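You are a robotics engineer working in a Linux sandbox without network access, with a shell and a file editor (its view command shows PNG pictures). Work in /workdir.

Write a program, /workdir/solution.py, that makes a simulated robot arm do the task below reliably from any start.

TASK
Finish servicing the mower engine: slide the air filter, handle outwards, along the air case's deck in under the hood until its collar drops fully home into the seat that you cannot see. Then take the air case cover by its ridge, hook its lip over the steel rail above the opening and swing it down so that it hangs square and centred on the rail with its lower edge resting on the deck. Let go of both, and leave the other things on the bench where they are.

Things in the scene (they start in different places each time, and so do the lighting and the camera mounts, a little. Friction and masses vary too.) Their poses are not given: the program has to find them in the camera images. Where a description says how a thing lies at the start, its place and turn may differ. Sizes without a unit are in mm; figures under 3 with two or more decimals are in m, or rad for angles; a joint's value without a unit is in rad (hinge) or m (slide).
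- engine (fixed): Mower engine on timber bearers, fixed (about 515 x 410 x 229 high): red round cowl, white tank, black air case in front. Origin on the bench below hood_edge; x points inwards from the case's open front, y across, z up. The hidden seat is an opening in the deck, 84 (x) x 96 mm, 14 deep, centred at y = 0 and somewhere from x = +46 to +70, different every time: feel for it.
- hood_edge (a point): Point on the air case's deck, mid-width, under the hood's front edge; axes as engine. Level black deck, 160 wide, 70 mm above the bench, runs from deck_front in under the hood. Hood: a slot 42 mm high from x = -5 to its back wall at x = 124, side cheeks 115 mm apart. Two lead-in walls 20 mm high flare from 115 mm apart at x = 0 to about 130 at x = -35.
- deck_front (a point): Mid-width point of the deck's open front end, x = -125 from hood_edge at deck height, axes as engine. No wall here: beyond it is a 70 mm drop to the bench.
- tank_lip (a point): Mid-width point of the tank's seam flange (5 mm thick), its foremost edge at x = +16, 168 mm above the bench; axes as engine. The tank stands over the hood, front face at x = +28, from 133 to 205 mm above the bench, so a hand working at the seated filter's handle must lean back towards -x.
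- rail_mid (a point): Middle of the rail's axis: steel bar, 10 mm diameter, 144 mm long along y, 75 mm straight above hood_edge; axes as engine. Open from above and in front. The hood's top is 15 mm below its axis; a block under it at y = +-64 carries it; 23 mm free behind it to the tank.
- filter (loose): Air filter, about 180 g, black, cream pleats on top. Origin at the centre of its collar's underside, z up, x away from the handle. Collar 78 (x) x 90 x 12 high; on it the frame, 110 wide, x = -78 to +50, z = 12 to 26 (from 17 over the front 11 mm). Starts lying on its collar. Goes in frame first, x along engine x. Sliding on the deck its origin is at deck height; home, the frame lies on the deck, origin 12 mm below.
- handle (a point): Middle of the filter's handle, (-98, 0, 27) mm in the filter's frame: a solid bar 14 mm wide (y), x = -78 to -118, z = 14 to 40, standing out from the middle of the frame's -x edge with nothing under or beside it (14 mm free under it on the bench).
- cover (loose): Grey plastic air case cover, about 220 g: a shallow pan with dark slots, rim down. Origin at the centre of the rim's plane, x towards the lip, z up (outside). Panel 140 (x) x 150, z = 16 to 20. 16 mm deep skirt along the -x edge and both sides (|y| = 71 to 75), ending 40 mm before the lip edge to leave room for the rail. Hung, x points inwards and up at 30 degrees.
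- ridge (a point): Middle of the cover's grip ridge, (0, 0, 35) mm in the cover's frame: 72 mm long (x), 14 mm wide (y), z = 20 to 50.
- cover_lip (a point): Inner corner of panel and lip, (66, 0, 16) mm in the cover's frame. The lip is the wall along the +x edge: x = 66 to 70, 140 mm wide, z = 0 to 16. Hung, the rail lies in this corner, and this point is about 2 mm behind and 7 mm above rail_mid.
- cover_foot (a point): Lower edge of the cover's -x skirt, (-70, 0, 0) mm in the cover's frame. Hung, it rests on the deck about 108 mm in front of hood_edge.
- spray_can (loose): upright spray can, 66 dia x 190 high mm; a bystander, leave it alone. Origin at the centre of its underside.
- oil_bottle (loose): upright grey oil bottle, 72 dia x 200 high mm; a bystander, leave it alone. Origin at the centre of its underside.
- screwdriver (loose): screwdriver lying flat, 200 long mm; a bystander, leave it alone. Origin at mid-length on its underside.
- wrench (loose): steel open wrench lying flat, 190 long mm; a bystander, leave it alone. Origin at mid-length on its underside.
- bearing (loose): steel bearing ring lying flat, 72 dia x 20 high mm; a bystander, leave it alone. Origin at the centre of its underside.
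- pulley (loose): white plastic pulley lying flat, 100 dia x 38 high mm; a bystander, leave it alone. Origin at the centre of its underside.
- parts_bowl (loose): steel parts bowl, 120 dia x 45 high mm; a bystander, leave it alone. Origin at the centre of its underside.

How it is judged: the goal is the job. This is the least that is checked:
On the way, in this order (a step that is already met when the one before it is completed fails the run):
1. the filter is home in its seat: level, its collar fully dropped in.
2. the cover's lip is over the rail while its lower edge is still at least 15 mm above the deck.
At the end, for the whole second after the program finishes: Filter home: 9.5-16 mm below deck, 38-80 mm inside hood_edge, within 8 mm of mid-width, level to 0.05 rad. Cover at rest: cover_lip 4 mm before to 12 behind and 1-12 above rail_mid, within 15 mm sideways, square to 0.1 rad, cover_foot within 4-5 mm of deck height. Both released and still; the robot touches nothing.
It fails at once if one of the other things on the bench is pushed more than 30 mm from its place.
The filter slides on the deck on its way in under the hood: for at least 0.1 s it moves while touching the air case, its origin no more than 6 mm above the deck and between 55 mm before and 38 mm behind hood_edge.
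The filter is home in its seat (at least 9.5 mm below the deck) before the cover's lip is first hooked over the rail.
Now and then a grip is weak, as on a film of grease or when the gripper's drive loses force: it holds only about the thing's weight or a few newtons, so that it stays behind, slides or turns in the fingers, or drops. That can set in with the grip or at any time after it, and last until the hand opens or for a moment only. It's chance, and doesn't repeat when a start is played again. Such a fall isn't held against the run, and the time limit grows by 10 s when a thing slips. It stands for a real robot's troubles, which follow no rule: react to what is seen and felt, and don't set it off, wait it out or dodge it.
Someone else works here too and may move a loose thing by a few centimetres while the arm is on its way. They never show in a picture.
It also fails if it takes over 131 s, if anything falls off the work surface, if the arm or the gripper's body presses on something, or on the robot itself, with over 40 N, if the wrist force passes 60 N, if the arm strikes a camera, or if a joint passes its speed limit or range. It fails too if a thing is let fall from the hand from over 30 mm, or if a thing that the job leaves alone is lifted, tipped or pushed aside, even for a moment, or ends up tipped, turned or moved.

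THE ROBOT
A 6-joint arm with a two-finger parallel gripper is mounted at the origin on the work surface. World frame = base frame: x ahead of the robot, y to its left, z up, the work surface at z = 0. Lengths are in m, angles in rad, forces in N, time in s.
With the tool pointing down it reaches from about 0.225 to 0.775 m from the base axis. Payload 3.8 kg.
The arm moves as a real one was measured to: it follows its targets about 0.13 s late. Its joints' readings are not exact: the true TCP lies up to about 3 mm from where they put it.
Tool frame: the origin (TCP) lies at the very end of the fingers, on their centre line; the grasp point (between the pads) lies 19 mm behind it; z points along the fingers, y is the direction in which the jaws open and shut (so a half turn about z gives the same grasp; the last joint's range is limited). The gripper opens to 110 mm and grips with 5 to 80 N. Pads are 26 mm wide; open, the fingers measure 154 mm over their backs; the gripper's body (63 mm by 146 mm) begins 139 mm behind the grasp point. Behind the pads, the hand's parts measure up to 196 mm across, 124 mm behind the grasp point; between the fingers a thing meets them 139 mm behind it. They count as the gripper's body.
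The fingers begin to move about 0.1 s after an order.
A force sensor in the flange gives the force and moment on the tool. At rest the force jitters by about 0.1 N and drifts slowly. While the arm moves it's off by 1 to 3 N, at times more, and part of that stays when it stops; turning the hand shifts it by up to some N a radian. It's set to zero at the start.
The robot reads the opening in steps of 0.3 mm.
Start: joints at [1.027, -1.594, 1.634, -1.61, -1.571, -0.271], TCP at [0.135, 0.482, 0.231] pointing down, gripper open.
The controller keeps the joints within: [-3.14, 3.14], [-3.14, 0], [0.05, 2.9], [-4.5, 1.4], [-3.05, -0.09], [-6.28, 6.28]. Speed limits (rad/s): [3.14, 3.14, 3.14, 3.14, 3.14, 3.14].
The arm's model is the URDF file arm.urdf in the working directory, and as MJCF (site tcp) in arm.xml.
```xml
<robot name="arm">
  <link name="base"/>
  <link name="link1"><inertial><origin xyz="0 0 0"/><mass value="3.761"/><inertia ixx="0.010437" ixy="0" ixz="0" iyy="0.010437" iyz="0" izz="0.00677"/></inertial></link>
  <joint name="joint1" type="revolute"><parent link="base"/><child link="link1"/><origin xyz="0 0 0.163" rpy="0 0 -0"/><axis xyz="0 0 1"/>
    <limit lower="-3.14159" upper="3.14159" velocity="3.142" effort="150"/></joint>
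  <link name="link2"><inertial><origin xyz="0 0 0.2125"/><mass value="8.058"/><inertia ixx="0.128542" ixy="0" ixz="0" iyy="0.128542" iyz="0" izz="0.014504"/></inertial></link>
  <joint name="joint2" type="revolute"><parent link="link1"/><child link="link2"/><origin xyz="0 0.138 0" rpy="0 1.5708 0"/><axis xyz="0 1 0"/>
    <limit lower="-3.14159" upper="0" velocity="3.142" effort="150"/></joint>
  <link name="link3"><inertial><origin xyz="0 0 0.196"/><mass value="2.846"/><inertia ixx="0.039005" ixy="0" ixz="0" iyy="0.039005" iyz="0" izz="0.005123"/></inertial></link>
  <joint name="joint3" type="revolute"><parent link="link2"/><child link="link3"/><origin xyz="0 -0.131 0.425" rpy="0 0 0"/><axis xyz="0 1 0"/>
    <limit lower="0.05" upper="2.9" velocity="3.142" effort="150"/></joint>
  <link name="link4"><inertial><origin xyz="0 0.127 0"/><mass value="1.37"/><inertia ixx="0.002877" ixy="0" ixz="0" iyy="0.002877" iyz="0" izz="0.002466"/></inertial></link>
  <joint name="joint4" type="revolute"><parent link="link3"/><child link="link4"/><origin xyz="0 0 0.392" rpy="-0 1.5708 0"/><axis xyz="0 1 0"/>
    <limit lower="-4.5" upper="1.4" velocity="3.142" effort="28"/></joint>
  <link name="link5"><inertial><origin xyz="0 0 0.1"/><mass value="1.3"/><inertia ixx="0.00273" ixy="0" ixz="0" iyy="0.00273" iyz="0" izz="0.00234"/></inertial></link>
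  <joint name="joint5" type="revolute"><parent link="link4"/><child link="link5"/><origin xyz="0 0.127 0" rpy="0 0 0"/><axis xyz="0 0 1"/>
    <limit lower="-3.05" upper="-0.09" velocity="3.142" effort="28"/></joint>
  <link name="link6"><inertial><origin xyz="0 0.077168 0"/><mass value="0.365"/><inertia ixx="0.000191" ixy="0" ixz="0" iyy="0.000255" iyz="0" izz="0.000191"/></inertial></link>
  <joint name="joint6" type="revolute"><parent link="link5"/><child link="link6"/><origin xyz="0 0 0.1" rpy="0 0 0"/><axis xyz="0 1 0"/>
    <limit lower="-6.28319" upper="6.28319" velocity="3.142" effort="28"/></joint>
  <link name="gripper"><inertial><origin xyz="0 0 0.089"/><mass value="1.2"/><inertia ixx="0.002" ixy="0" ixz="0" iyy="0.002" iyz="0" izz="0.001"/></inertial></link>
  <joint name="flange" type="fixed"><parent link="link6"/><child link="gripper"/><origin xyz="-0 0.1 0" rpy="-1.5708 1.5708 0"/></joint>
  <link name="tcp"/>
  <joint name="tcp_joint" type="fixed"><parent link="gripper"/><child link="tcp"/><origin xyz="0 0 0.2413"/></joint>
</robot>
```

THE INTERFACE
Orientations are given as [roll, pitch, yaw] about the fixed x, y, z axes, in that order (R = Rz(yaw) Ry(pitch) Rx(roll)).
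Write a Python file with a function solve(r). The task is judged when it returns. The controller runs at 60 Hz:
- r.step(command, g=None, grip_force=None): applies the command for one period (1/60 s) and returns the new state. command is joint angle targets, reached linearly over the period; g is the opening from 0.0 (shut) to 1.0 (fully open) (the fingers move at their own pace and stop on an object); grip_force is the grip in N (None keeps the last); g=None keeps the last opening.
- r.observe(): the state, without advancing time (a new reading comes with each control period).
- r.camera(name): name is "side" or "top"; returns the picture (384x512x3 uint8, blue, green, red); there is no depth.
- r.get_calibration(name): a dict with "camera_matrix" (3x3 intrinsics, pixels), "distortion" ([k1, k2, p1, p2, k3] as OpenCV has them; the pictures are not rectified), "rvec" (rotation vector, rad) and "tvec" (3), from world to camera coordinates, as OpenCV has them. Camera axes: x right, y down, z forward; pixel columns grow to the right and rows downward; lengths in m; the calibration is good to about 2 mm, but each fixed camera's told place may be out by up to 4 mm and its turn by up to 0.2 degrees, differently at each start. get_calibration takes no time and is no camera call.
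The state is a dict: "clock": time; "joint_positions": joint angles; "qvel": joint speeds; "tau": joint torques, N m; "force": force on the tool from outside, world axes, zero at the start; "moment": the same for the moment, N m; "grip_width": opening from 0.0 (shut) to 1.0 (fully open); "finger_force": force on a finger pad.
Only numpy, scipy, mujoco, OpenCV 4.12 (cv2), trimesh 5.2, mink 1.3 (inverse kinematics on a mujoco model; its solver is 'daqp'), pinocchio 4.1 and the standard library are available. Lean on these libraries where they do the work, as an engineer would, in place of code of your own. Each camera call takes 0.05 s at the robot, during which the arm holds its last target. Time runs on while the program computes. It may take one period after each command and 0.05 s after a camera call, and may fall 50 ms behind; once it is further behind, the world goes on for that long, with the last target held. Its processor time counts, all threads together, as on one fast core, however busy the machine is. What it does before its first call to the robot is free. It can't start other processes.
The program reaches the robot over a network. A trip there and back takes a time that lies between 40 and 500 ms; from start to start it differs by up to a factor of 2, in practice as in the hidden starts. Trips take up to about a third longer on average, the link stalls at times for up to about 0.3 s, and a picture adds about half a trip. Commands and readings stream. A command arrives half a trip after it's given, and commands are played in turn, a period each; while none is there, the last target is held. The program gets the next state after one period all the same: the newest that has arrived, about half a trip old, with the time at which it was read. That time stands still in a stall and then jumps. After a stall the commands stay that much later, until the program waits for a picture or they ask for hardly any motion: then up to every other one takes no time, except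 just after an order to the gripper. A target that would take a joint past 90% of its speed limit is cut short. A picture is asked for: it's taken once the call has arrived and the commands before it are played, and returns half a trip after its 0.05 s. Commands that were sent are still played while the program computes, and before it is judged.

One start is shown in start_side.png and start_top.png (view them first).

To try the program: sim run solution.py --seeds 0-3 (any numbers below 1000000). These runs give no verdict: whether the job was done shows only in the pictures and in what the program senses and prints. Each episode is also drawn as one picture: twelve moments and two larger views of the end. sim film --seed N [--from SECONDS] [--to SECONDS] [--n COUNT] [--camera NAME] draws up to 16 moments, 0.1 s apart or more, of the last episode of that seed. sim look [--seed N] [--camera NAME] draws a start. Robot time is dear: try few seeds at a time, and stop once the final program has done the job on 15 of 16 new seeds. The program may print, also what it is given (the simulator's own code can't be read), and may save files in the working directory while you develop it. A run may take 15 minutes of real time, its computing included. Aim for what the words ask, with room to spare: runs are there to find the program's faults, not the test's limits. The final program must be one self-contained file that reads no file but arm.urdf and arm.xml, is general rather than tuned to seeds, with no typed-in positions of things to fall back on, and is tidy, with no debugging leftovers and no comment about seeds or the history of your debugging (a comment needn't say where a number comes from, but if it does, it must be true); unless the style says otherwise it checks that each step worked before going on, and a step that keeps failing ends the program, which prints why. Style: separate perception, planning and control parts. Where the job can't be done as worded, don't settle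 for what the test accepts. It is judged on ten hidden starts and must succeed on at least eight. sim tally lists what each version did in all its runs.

View /workdir/start_side.png

View /workdir/start_top.png

```bash
cd /workdir; ls -la; cat arm.xml; sim --help; sim run --help; sim look --help; sim film --help; nproc; python -V
```

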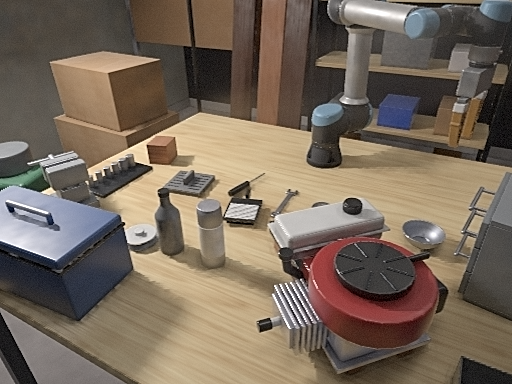

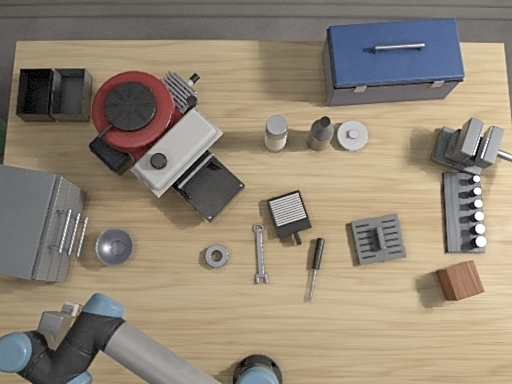

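```text
total 628
drwxr-xr-x  3 agent agent   4096 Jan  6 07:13 .
drwxr-xr-x 23 root  root    4096 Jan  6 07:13 ..
-rw-r--r--  1 agent agent   2853 Jan  1  1970 arm.urdf
-rw-r--r--  1 agent agent   1907 Jan  1  1970 arm.xml
drwxr-xr-x  2 agent agent   4096 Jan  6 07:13 pics
-rw-r--r--  1 agent agent 328560 Jan  1  1970 start_side.png
-rw-r--r--  1 agent agent 287566 Jan  1  1970 start_top.png
<mujoco model="arm">
  <compiler angle="radian" eulerseq="XYZ"/>
  <worldbody>
    <body name="link1" pos="0 0 0.163" euler="0 0 -0">
      <joint name="joint1" axis="0 0 1" range="-3.14159 3.14159" armature="2.93"/>
      <inertial pos="0 0 0" mass="3.761" fullinertia="0.010437 0.010437 0.00677 0 0 0"/>
      <body name="link2" pos="0 0.138 0" euler="0 1.5708 0">
        <joint name="joint2" axis="0 1 0" range="-3.14159 0" armature="2.94"/>
        <inertial pos="0 0 0.2125" mass="8.058" fullinertia="0.128542 0.128542 0.014504 0 0 0"/>
        <body name="link3" pos="0 -0.131 0.425" euler="0 0 0">
          <joint name="joint3" axis="0 1 0" range="0.05 2.9" armature="2.6"/>
          <inertial pos="0 0 0.196" mass="2.846" fullinertia="0.039005 0.039005 0.005123 0 0 0"/>
          <body name="link4" pos="0 0 0.392" euler="-0 1.5708 0">
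            <joint name="joint4" axis="0 1 0" range="-4.5 1.4" armature="0.307"/>
            <inertial pos="0 0.127 0" mass="1.37" fullinertia="0.002877 0.002877 0.002466 0 0 0"/>
            <body name="link5" pos="0 0.127 0" euler="0 0 0">
              <joint name="joint5" axis="0 0 1" range="-3.05 -0.09" armature="0.302"/>
              <inertial pos="0 0 0.1" mass="1.3" fullinertia="0.00273 0.00273 0.00234 0 0 0"/>
              <body name="link6" pos="0 0 0.1" euler="0 0 0">
                <joint name="joint6" axis="0 1 0" range="-6.28319 6.28319" armature="0.292"/>
                <inertial pos="0 0.077168 0" mass="0.365" fullinertia="0.000191 0.000255 0.000191 0 0 0"/>
                <body name="gripper" pos="-0 0.1 0" euler="-1.5708 1.5708 0">
                  <inertial pos="0 0 0.089" mass="1.2" diaginertia="0.002 0.002 0.001"/>
                  <site name="tcp" pos="0 0 0.2413"/>
                </body>
              </body>
            </body>
          </body>
        </body>
      </body>
    </body>
  </worldbody>
</mujoco>usage: sim [-h] {run,look,film,tally} ...

positional arguments:
  {run,look,film,tally}

options:
  -h, --help            show this help message and exit
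usage: sim run [-h] [--seeds SEEDS] [--film] program

positional arguments:
  program

options:
  -h, --help     show this help message and exit
  --seeds SEEDS
  --film
usage: sim look [-h] [--seed SEED] [--camera CAMERA]

options:
  -h, --help       show this help message and exit
  --seed SEED
  --camera CAMERA
usage: sim film [-h] [--seed SEED] [--from START] [--to STOP] [--n N]
                [--camera CAMERA]

options:
  -h, --help       show this help message and exit
  --seed SEED
  --from START
  --to STOP
  --n N
  --camera CAMERA
4
Python 3.13.15
```

```bash
cd /workdir; mkdir -p data; cat > grab.py <<'E'
import numpy as np, cv2, pickle, time, os
def solve(r):
    d={}
    s=r.observe(); print(s)
    for n in ('top','side'):
        d[n]=r.camera(n); d[n+'_cal']=r.get_calibration(n)
    d['top2']=r.camera('top')
    print(d['top_cal'],d['side_cal'], r.observe()['clock'])
    k=len(os.listdir('/workdir/data'))
    pickle.dump(d,open('/workdir/data/g%d_%d.pkl'%(k,os.getpid()),'wb'))
E
sim run grab.py --seeds 0-1; ls data pics; sim look --seed 2; sim look --seed 3 --camera top; sim tally
```

```text
seed 0: ran (2.78 s)
  peaks (forces smoothed over 0.04 s; joint_speed as a share of its limit): {'wrist_N': 0.02, 'joint_speed': 0.0}
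  printed:
    {'clock': 0.0, 'joint_positions': array([ 1.026696, -1.594308,  1.633824, -1.610292, -1.5708  , -0.27132 ]), 'qvel': array([ 2.34227123e-04, -3.59079351e-04, -5.47911818e-04, -1.38704935e-05,
           -4.74911217e-04,  1.42682061e-04]), 'tau': array([ 1.86557408e-02, -2.34158929e+01, -2.45541351e+01, -2.82947868e+00,
           -9.55325993e-03,  9.37057865e-03]), 'force': array([0., 0., 0.]), 'moment': array([-2.85252440e-05, -4.01359296e-04,  2.42786412e-04]), 'finger_force': 0.0, 'grip_width': 1.001131221719457}
    {'camera_matrix': array([[516.52007441,   0.        , 256.34481744],
           [  0.        , 516.52007441, 201.39272136],
           [  0.        ,   0.        ,   1.        ]]), 'distortion': array([-0.04426452,  0.        ,  0.        ,  0.        ,  0.        ]), 'rvec': array([ 2.11132371, -2.12356331,  0.21275169]), 'tvec': array([-0.02072062,  0.55944174,  1.54970552])} {'camera_matrix': array([[377.83604383,   0.        , 258.9886635 ],
           [  0.        , 377.83604383, 190.38969977],
           [  0.        ,   0.        ,   1.        ]]), 'distortion': array([0.00189357, 0.        , 0.        , 0.        , 0.        ]), 'rvec': array([ 1.16485928,  2.04579009, -1.16415526]), 'tvec': array([ 0.29473972, -0.12333446,  1.60147126])} 1.3333
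seed 1: ran (2.81 s)
  peaks (forces smoothed over 0.04 s; joint_speed as a share of its limit): {'wrist_N': 0.02, 'joint_speed': 0.0}
  printed:
    {'clock': 0.0, 'joint_positions': array([ 1.026708, -1.594296,  1.6338  , -1.610304, -1.5708  , -0.271296]), 'qvel': array([-1.80467828e-04, -6.67483328e-05, -4.59464534e-04,  2.10753940e-04,
            6.79055386e-04,  6.65931856e-04]), 'tau': array([ 2.37255674e-02, -2.34465501e+01, -2.45425640e+01, -2.82600671e+00,
            1.62814481e-02,  2.17902672e-02]), 'force': array([0., 0., 0.]), 'moment': array([0.00465198, 0.00310114, 0.00175292]), 'finger_force': 0.0, 'grip_width': 1.001131221719457}
    {'camera_matrix': array([[516.52007441,   0.        , 256.34481744],
           [  0.        , 516.52007441, 201.39272136],
           [  0.        ,   0.        ,   1.        ]]), 'distortion': array([-0.04426452,  0.        ,  0.        ,  0.        ,  0.        ]), 'rvec': array([ 2.07258628, -2.150333  ,  0.21205535]), 'tvec': array([0.01048844, 0.55790545, 1.57181045])} {'camera_matrix': array([[377.83604383,   0.        , 258.9886635 ],
           [  0.        , 377.83604383, 190.38969977],
           [  0.        ,   0.        ,   1.        ]]), 'distortion': array([0.00189357, 0.        , 0.        , 0.        , 0.        ]), 'rvec': array([ 1.22166871,  2.03635664, -1.17442903]), 'tvec': array([ 0.27301297, -0.14361305,  1.61362021])} 1.35
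2 run
data:
g0_921.pkl
g1_920.pkl

pics:
picture: /workdir/pics/look_1.png
picture: /workdir/pics/look_2.png
version 1, grab.py: 2 runs, on seeds 0-1; peak wrist force 0 N, highest fall 0 mm, largest shift of a thing to be left alone 0 mm
The program as it stands hasn't run.
```

```bash
cd /workdir; for s in 4 5 6 7 8 9 10 11 12 13 14 15; do sim look --seed $s --camera top; done; python -c "
import cv2,glob
for f in sorted(glob.glob('pics/*')): print(f,cv2.imread(f).shape)"
```

View /workdir/pics/look_1.png

View /workdir/pics/look_2.png

```text
picture: /workdir/pics/look_3.png
picture: /workdir/pics/look_4.png
picture: /workdir/pics/look_5.png
picture: /workdir/pics/look_6.png
picture: /workdir/pics/look_7.png
picture: /workdir/pics/look_8.png
picture: /workdir/pics/look_9.png
picture: /workdir/pics/look_10.png
picture: /workdir/pics/look_11.png
picture: /workdir/pics/look_12.png
picture: /workdir/pics/look_13.png
picture: /workdir/pics/look_14.png
pics/look_1.png (384, 512, 3)
pics/look_10.png (384, 512, 3)
pics/look_11.png (384, 512, 3)
pics/look_12.png (384, 512, 3)
pics/look_13.png (384, 512, 3)
pics/look_14.png (384, 512, 3)
pics/look_2.png (384, 512, 3)
pics/look_3.png (384, 512, 3)
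pics/look_4.png (384, 512, 3)
pics/look_5.png (384, 512, 3)
pics/look_6.png (384, 512, 3)
pics/look_7.png (384, 512, 3)
pics/look_8.png (384, 512, 3)
pics/look_9.png (384, 512, 3)
```

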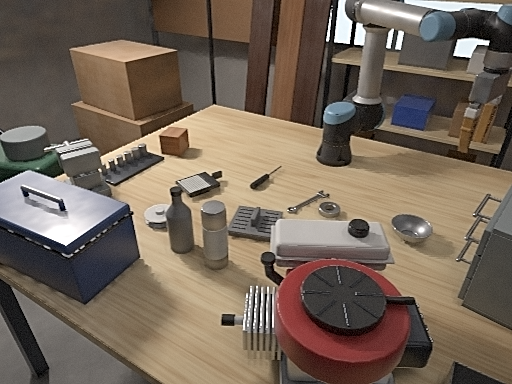

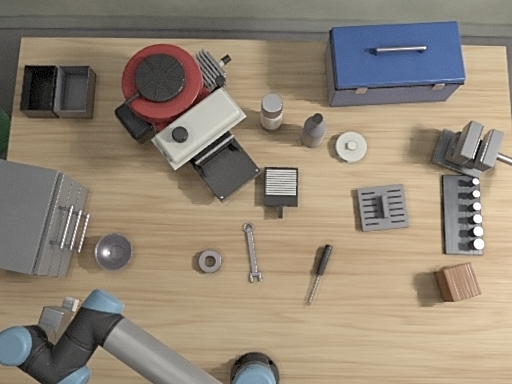

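```bash
cd /workdir; python -c "
import cv2,numpy as np
im=[cv2.imread('pics/look_%d.png'%i) for i in range(3,15)]
cv2.imwrite('m.png',np.vstack([np.hstack(im[i:i+3]) for i in range(0,12,3)]))
import pickle,glob
for i,f in enumerate(sorted(glob.glob('data/*.pkl'))):
    d=pickle.load(open(f,'rb'))
    for n in ('top','side'):
        c=d[n+'_cal'];R=cv2.Rodrigues(c['rvec'])[0];print(n,-R.T@c['tvec'],R[2])
    print(np.std(d['top'].astype(float)-d['top2']))
    cv2.imwrite('z%d.png'%i,cv2.resize(d['top'][50:290,80:430],None,fx=4,fy=4,interpolation=cv2.INTER_CUBIC))
"
```

View /workdir/m.png

View /workdir/z0.png

```text
top [ 0.22708377 -0.0109716   1.65235262] [ 2.03080753e-01  5.62951720e-04 -9.79161831e-01]
side [1.40388224 0.47645286 0.70784059] [-0.74791026 -0.42305029 -0.51152585]
3.1933218514807047
top [ 0.24211624 -0.02078918  1.62970523] [ 0.19756496 -0.00197121 -0.98028782]
side [1.40437134 0.46191605 0.6936626 ] [-0.75155391 -0.42717141 -0.5026841 ]
2.871952799505605
```

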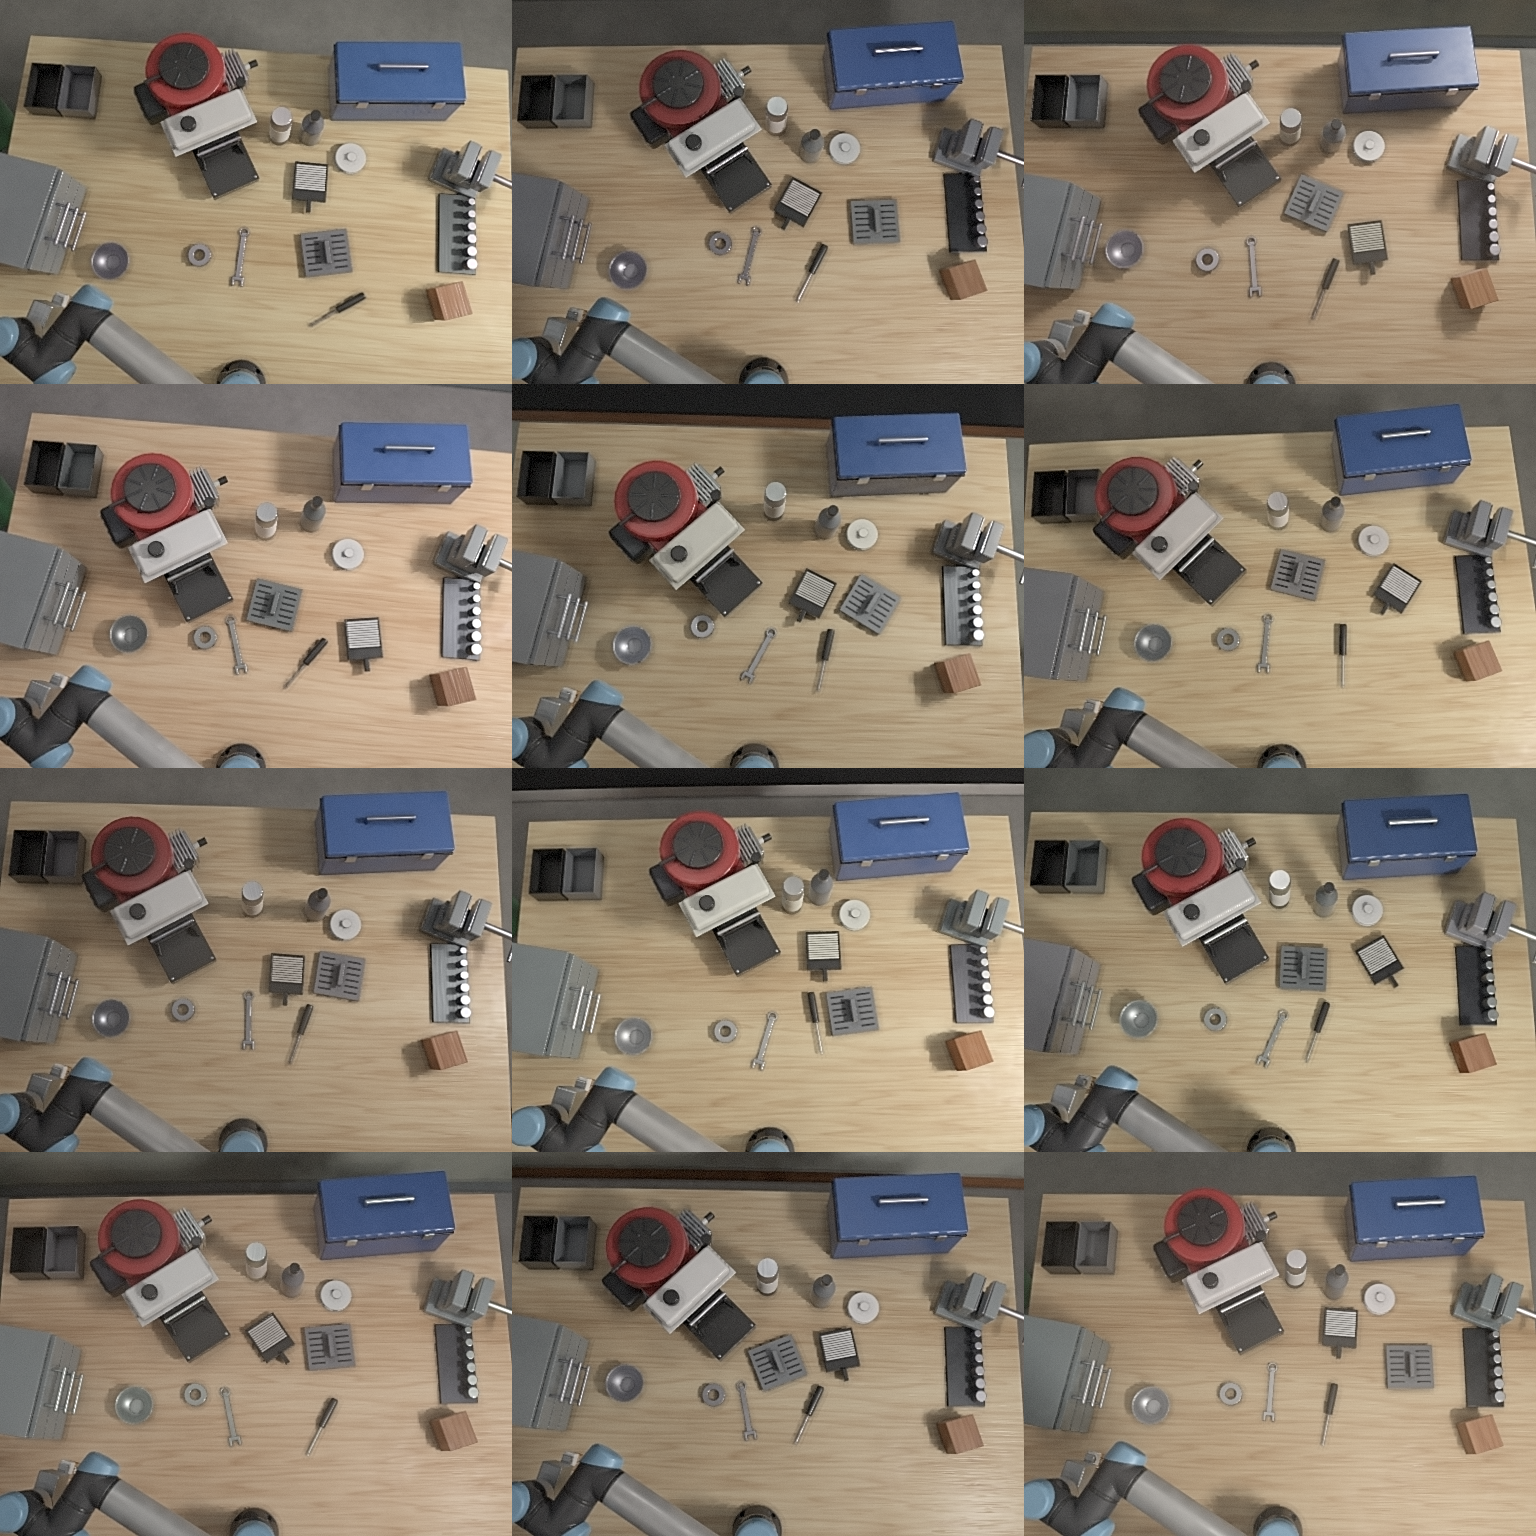

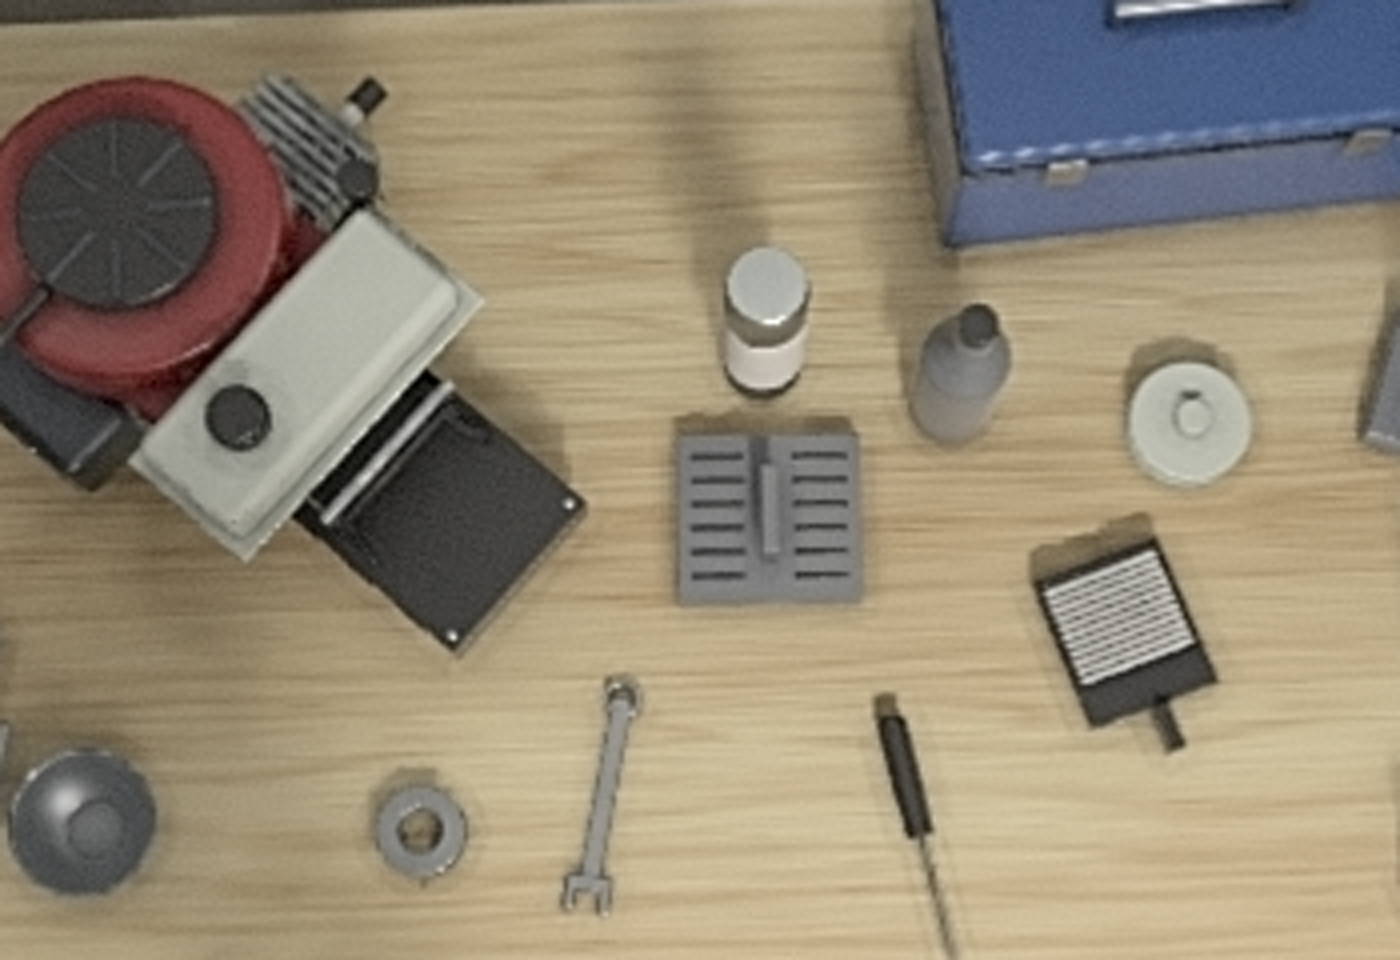

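```bash
cd /workdir; cat > explore.py <<'E'
import numpy as np, cv2, pickle, time, os, mujoco, mink
from scipy.spatial.transform import Rotation as Rot, Slerp
m=mujoco.MjModel.from_xml_path('arm.xml'); cfg=mink.Configuration(m)
task=mink.FrameTask('tcp','site',1.,1.)
def fk(q):
    cfg.update(q); return cfg.get_transform_frame_to_world('tcp','site').as_matrix()
def ik(T,q):
    cfg.update(q); task.set_target(mink.SE3.from_matrix(T))
    for i in range(30):
        cfg.integrate_inplace(mink.solve_ik(cfg,[task],1.,'daqp',1e-9),1.)
        if np.linalg.norm(task.compute_error(cfg))<1e-6: break
    return cfg.q.copy()
def pose(p,yaw,lean,sg):
    T=np.eye(4); T[:3,3]=p
    T[:3,:3]=Rot.from_euler('ZY',[yaw,-lean]).as_matrix()@np.diag([sg,-sg,-1]); return T
def solve(r):
    s=r.observe(); q=s['joint_positions'].copy(); T=fk(q)
    sg=1 if T[0,0]>0 else -1
    log=[];shots=[]
    def shot():
        shots.append(dict(top=r.camera('top'),side=r.camera('side'),s=r.observe()))
    def go(T1,dur,g):
        nonlocal q,T
        sl=Slerp([0,1],Rot.from_matrix([T[:3,:3],T1[:3,:3]]));n=int(dur*60)
        for i in range(n+40):
            u=min(1,(i+1)/n);u=u**3*(10-15*u+6*u*u)
            X=np.eye(4);X[:3,:3]=sl(u).as_matrix();X[:3,3]=T[:3,3]+u*(T1[:3,3]-T[:3,3])
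            q=ik(X,q); log.append((q.copy(),r.step(q,g)))
        T=T1
    shot()
    go(pose([.45,.0,.26],0,.4,sg),2.2,.6)
    go(pose([.46,-.15,.08],0,.44,sg),1.5,.6); shot()
    go(pose([.50,-.05,.12],0,1.0,sg),1.5,.6); shot()
    k=len(os.listdir('/workdir/data'))
    pickle.dump(dict(log=log,shots=shots,top_cal=r.get_calibration('top'),side_cal=r.get_calibration('side'),top=shots[0]['top'],side=shots[0]['side']),open('/workdir/data/g%d_%d.pkl'%(k,os.getpid()),'wb'))
if __name__=='__main__':
    q=np.array([1.027, -1.594, 1.634, -1.61, -1.571, -0.271]);T=fk(q);print(T.round(3));sg=1 if T[0,0]>0 else -1
    for P in [pose([.45,.0,.26],0,.4,sg),pose([.46,-.15,.08],0,.44,sg),pose([.50,-.05,.12],0,1.0,sg),pose([.55,.17,.13],.6,.8,sg)]:
        t=time.time();q=ik(P,q);print(q.round(2),time.time()-t)
E
python explore.py; MUJOCO_GL=osmesa python -c "
import mujoco;m=mujoco.MjModel.from_xml_path('arm.xml');mujoco.Renderer(m);print('gl ok')" 2>&1 | tail -1
```

```text
[[-0.269 -0.963 -0.     0.135]
 [-0.963  0.269 -0.001  0.481]
 [ 0.001  0.    -1.     0.231]
 [ 0.     0.     0.     1.   ]]
[-0.44 -2.06  2.06 -1.94 -1.41 -0.41] 0.0031585693359375
[-0.84 -1.81  2.4  -2.46 -1.25 -0.79] 0.001554727554321289
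[-0.89 -1.77  2.85 -3.42 -0.86 -0.59] 0.0017504692077636719
[-0.3  -1.68  2.44 -2.9  -0.97 -0.72] 0.0014200210571289062
AttributeError: 'NoneType' object has no attribute 'glGetError'
```

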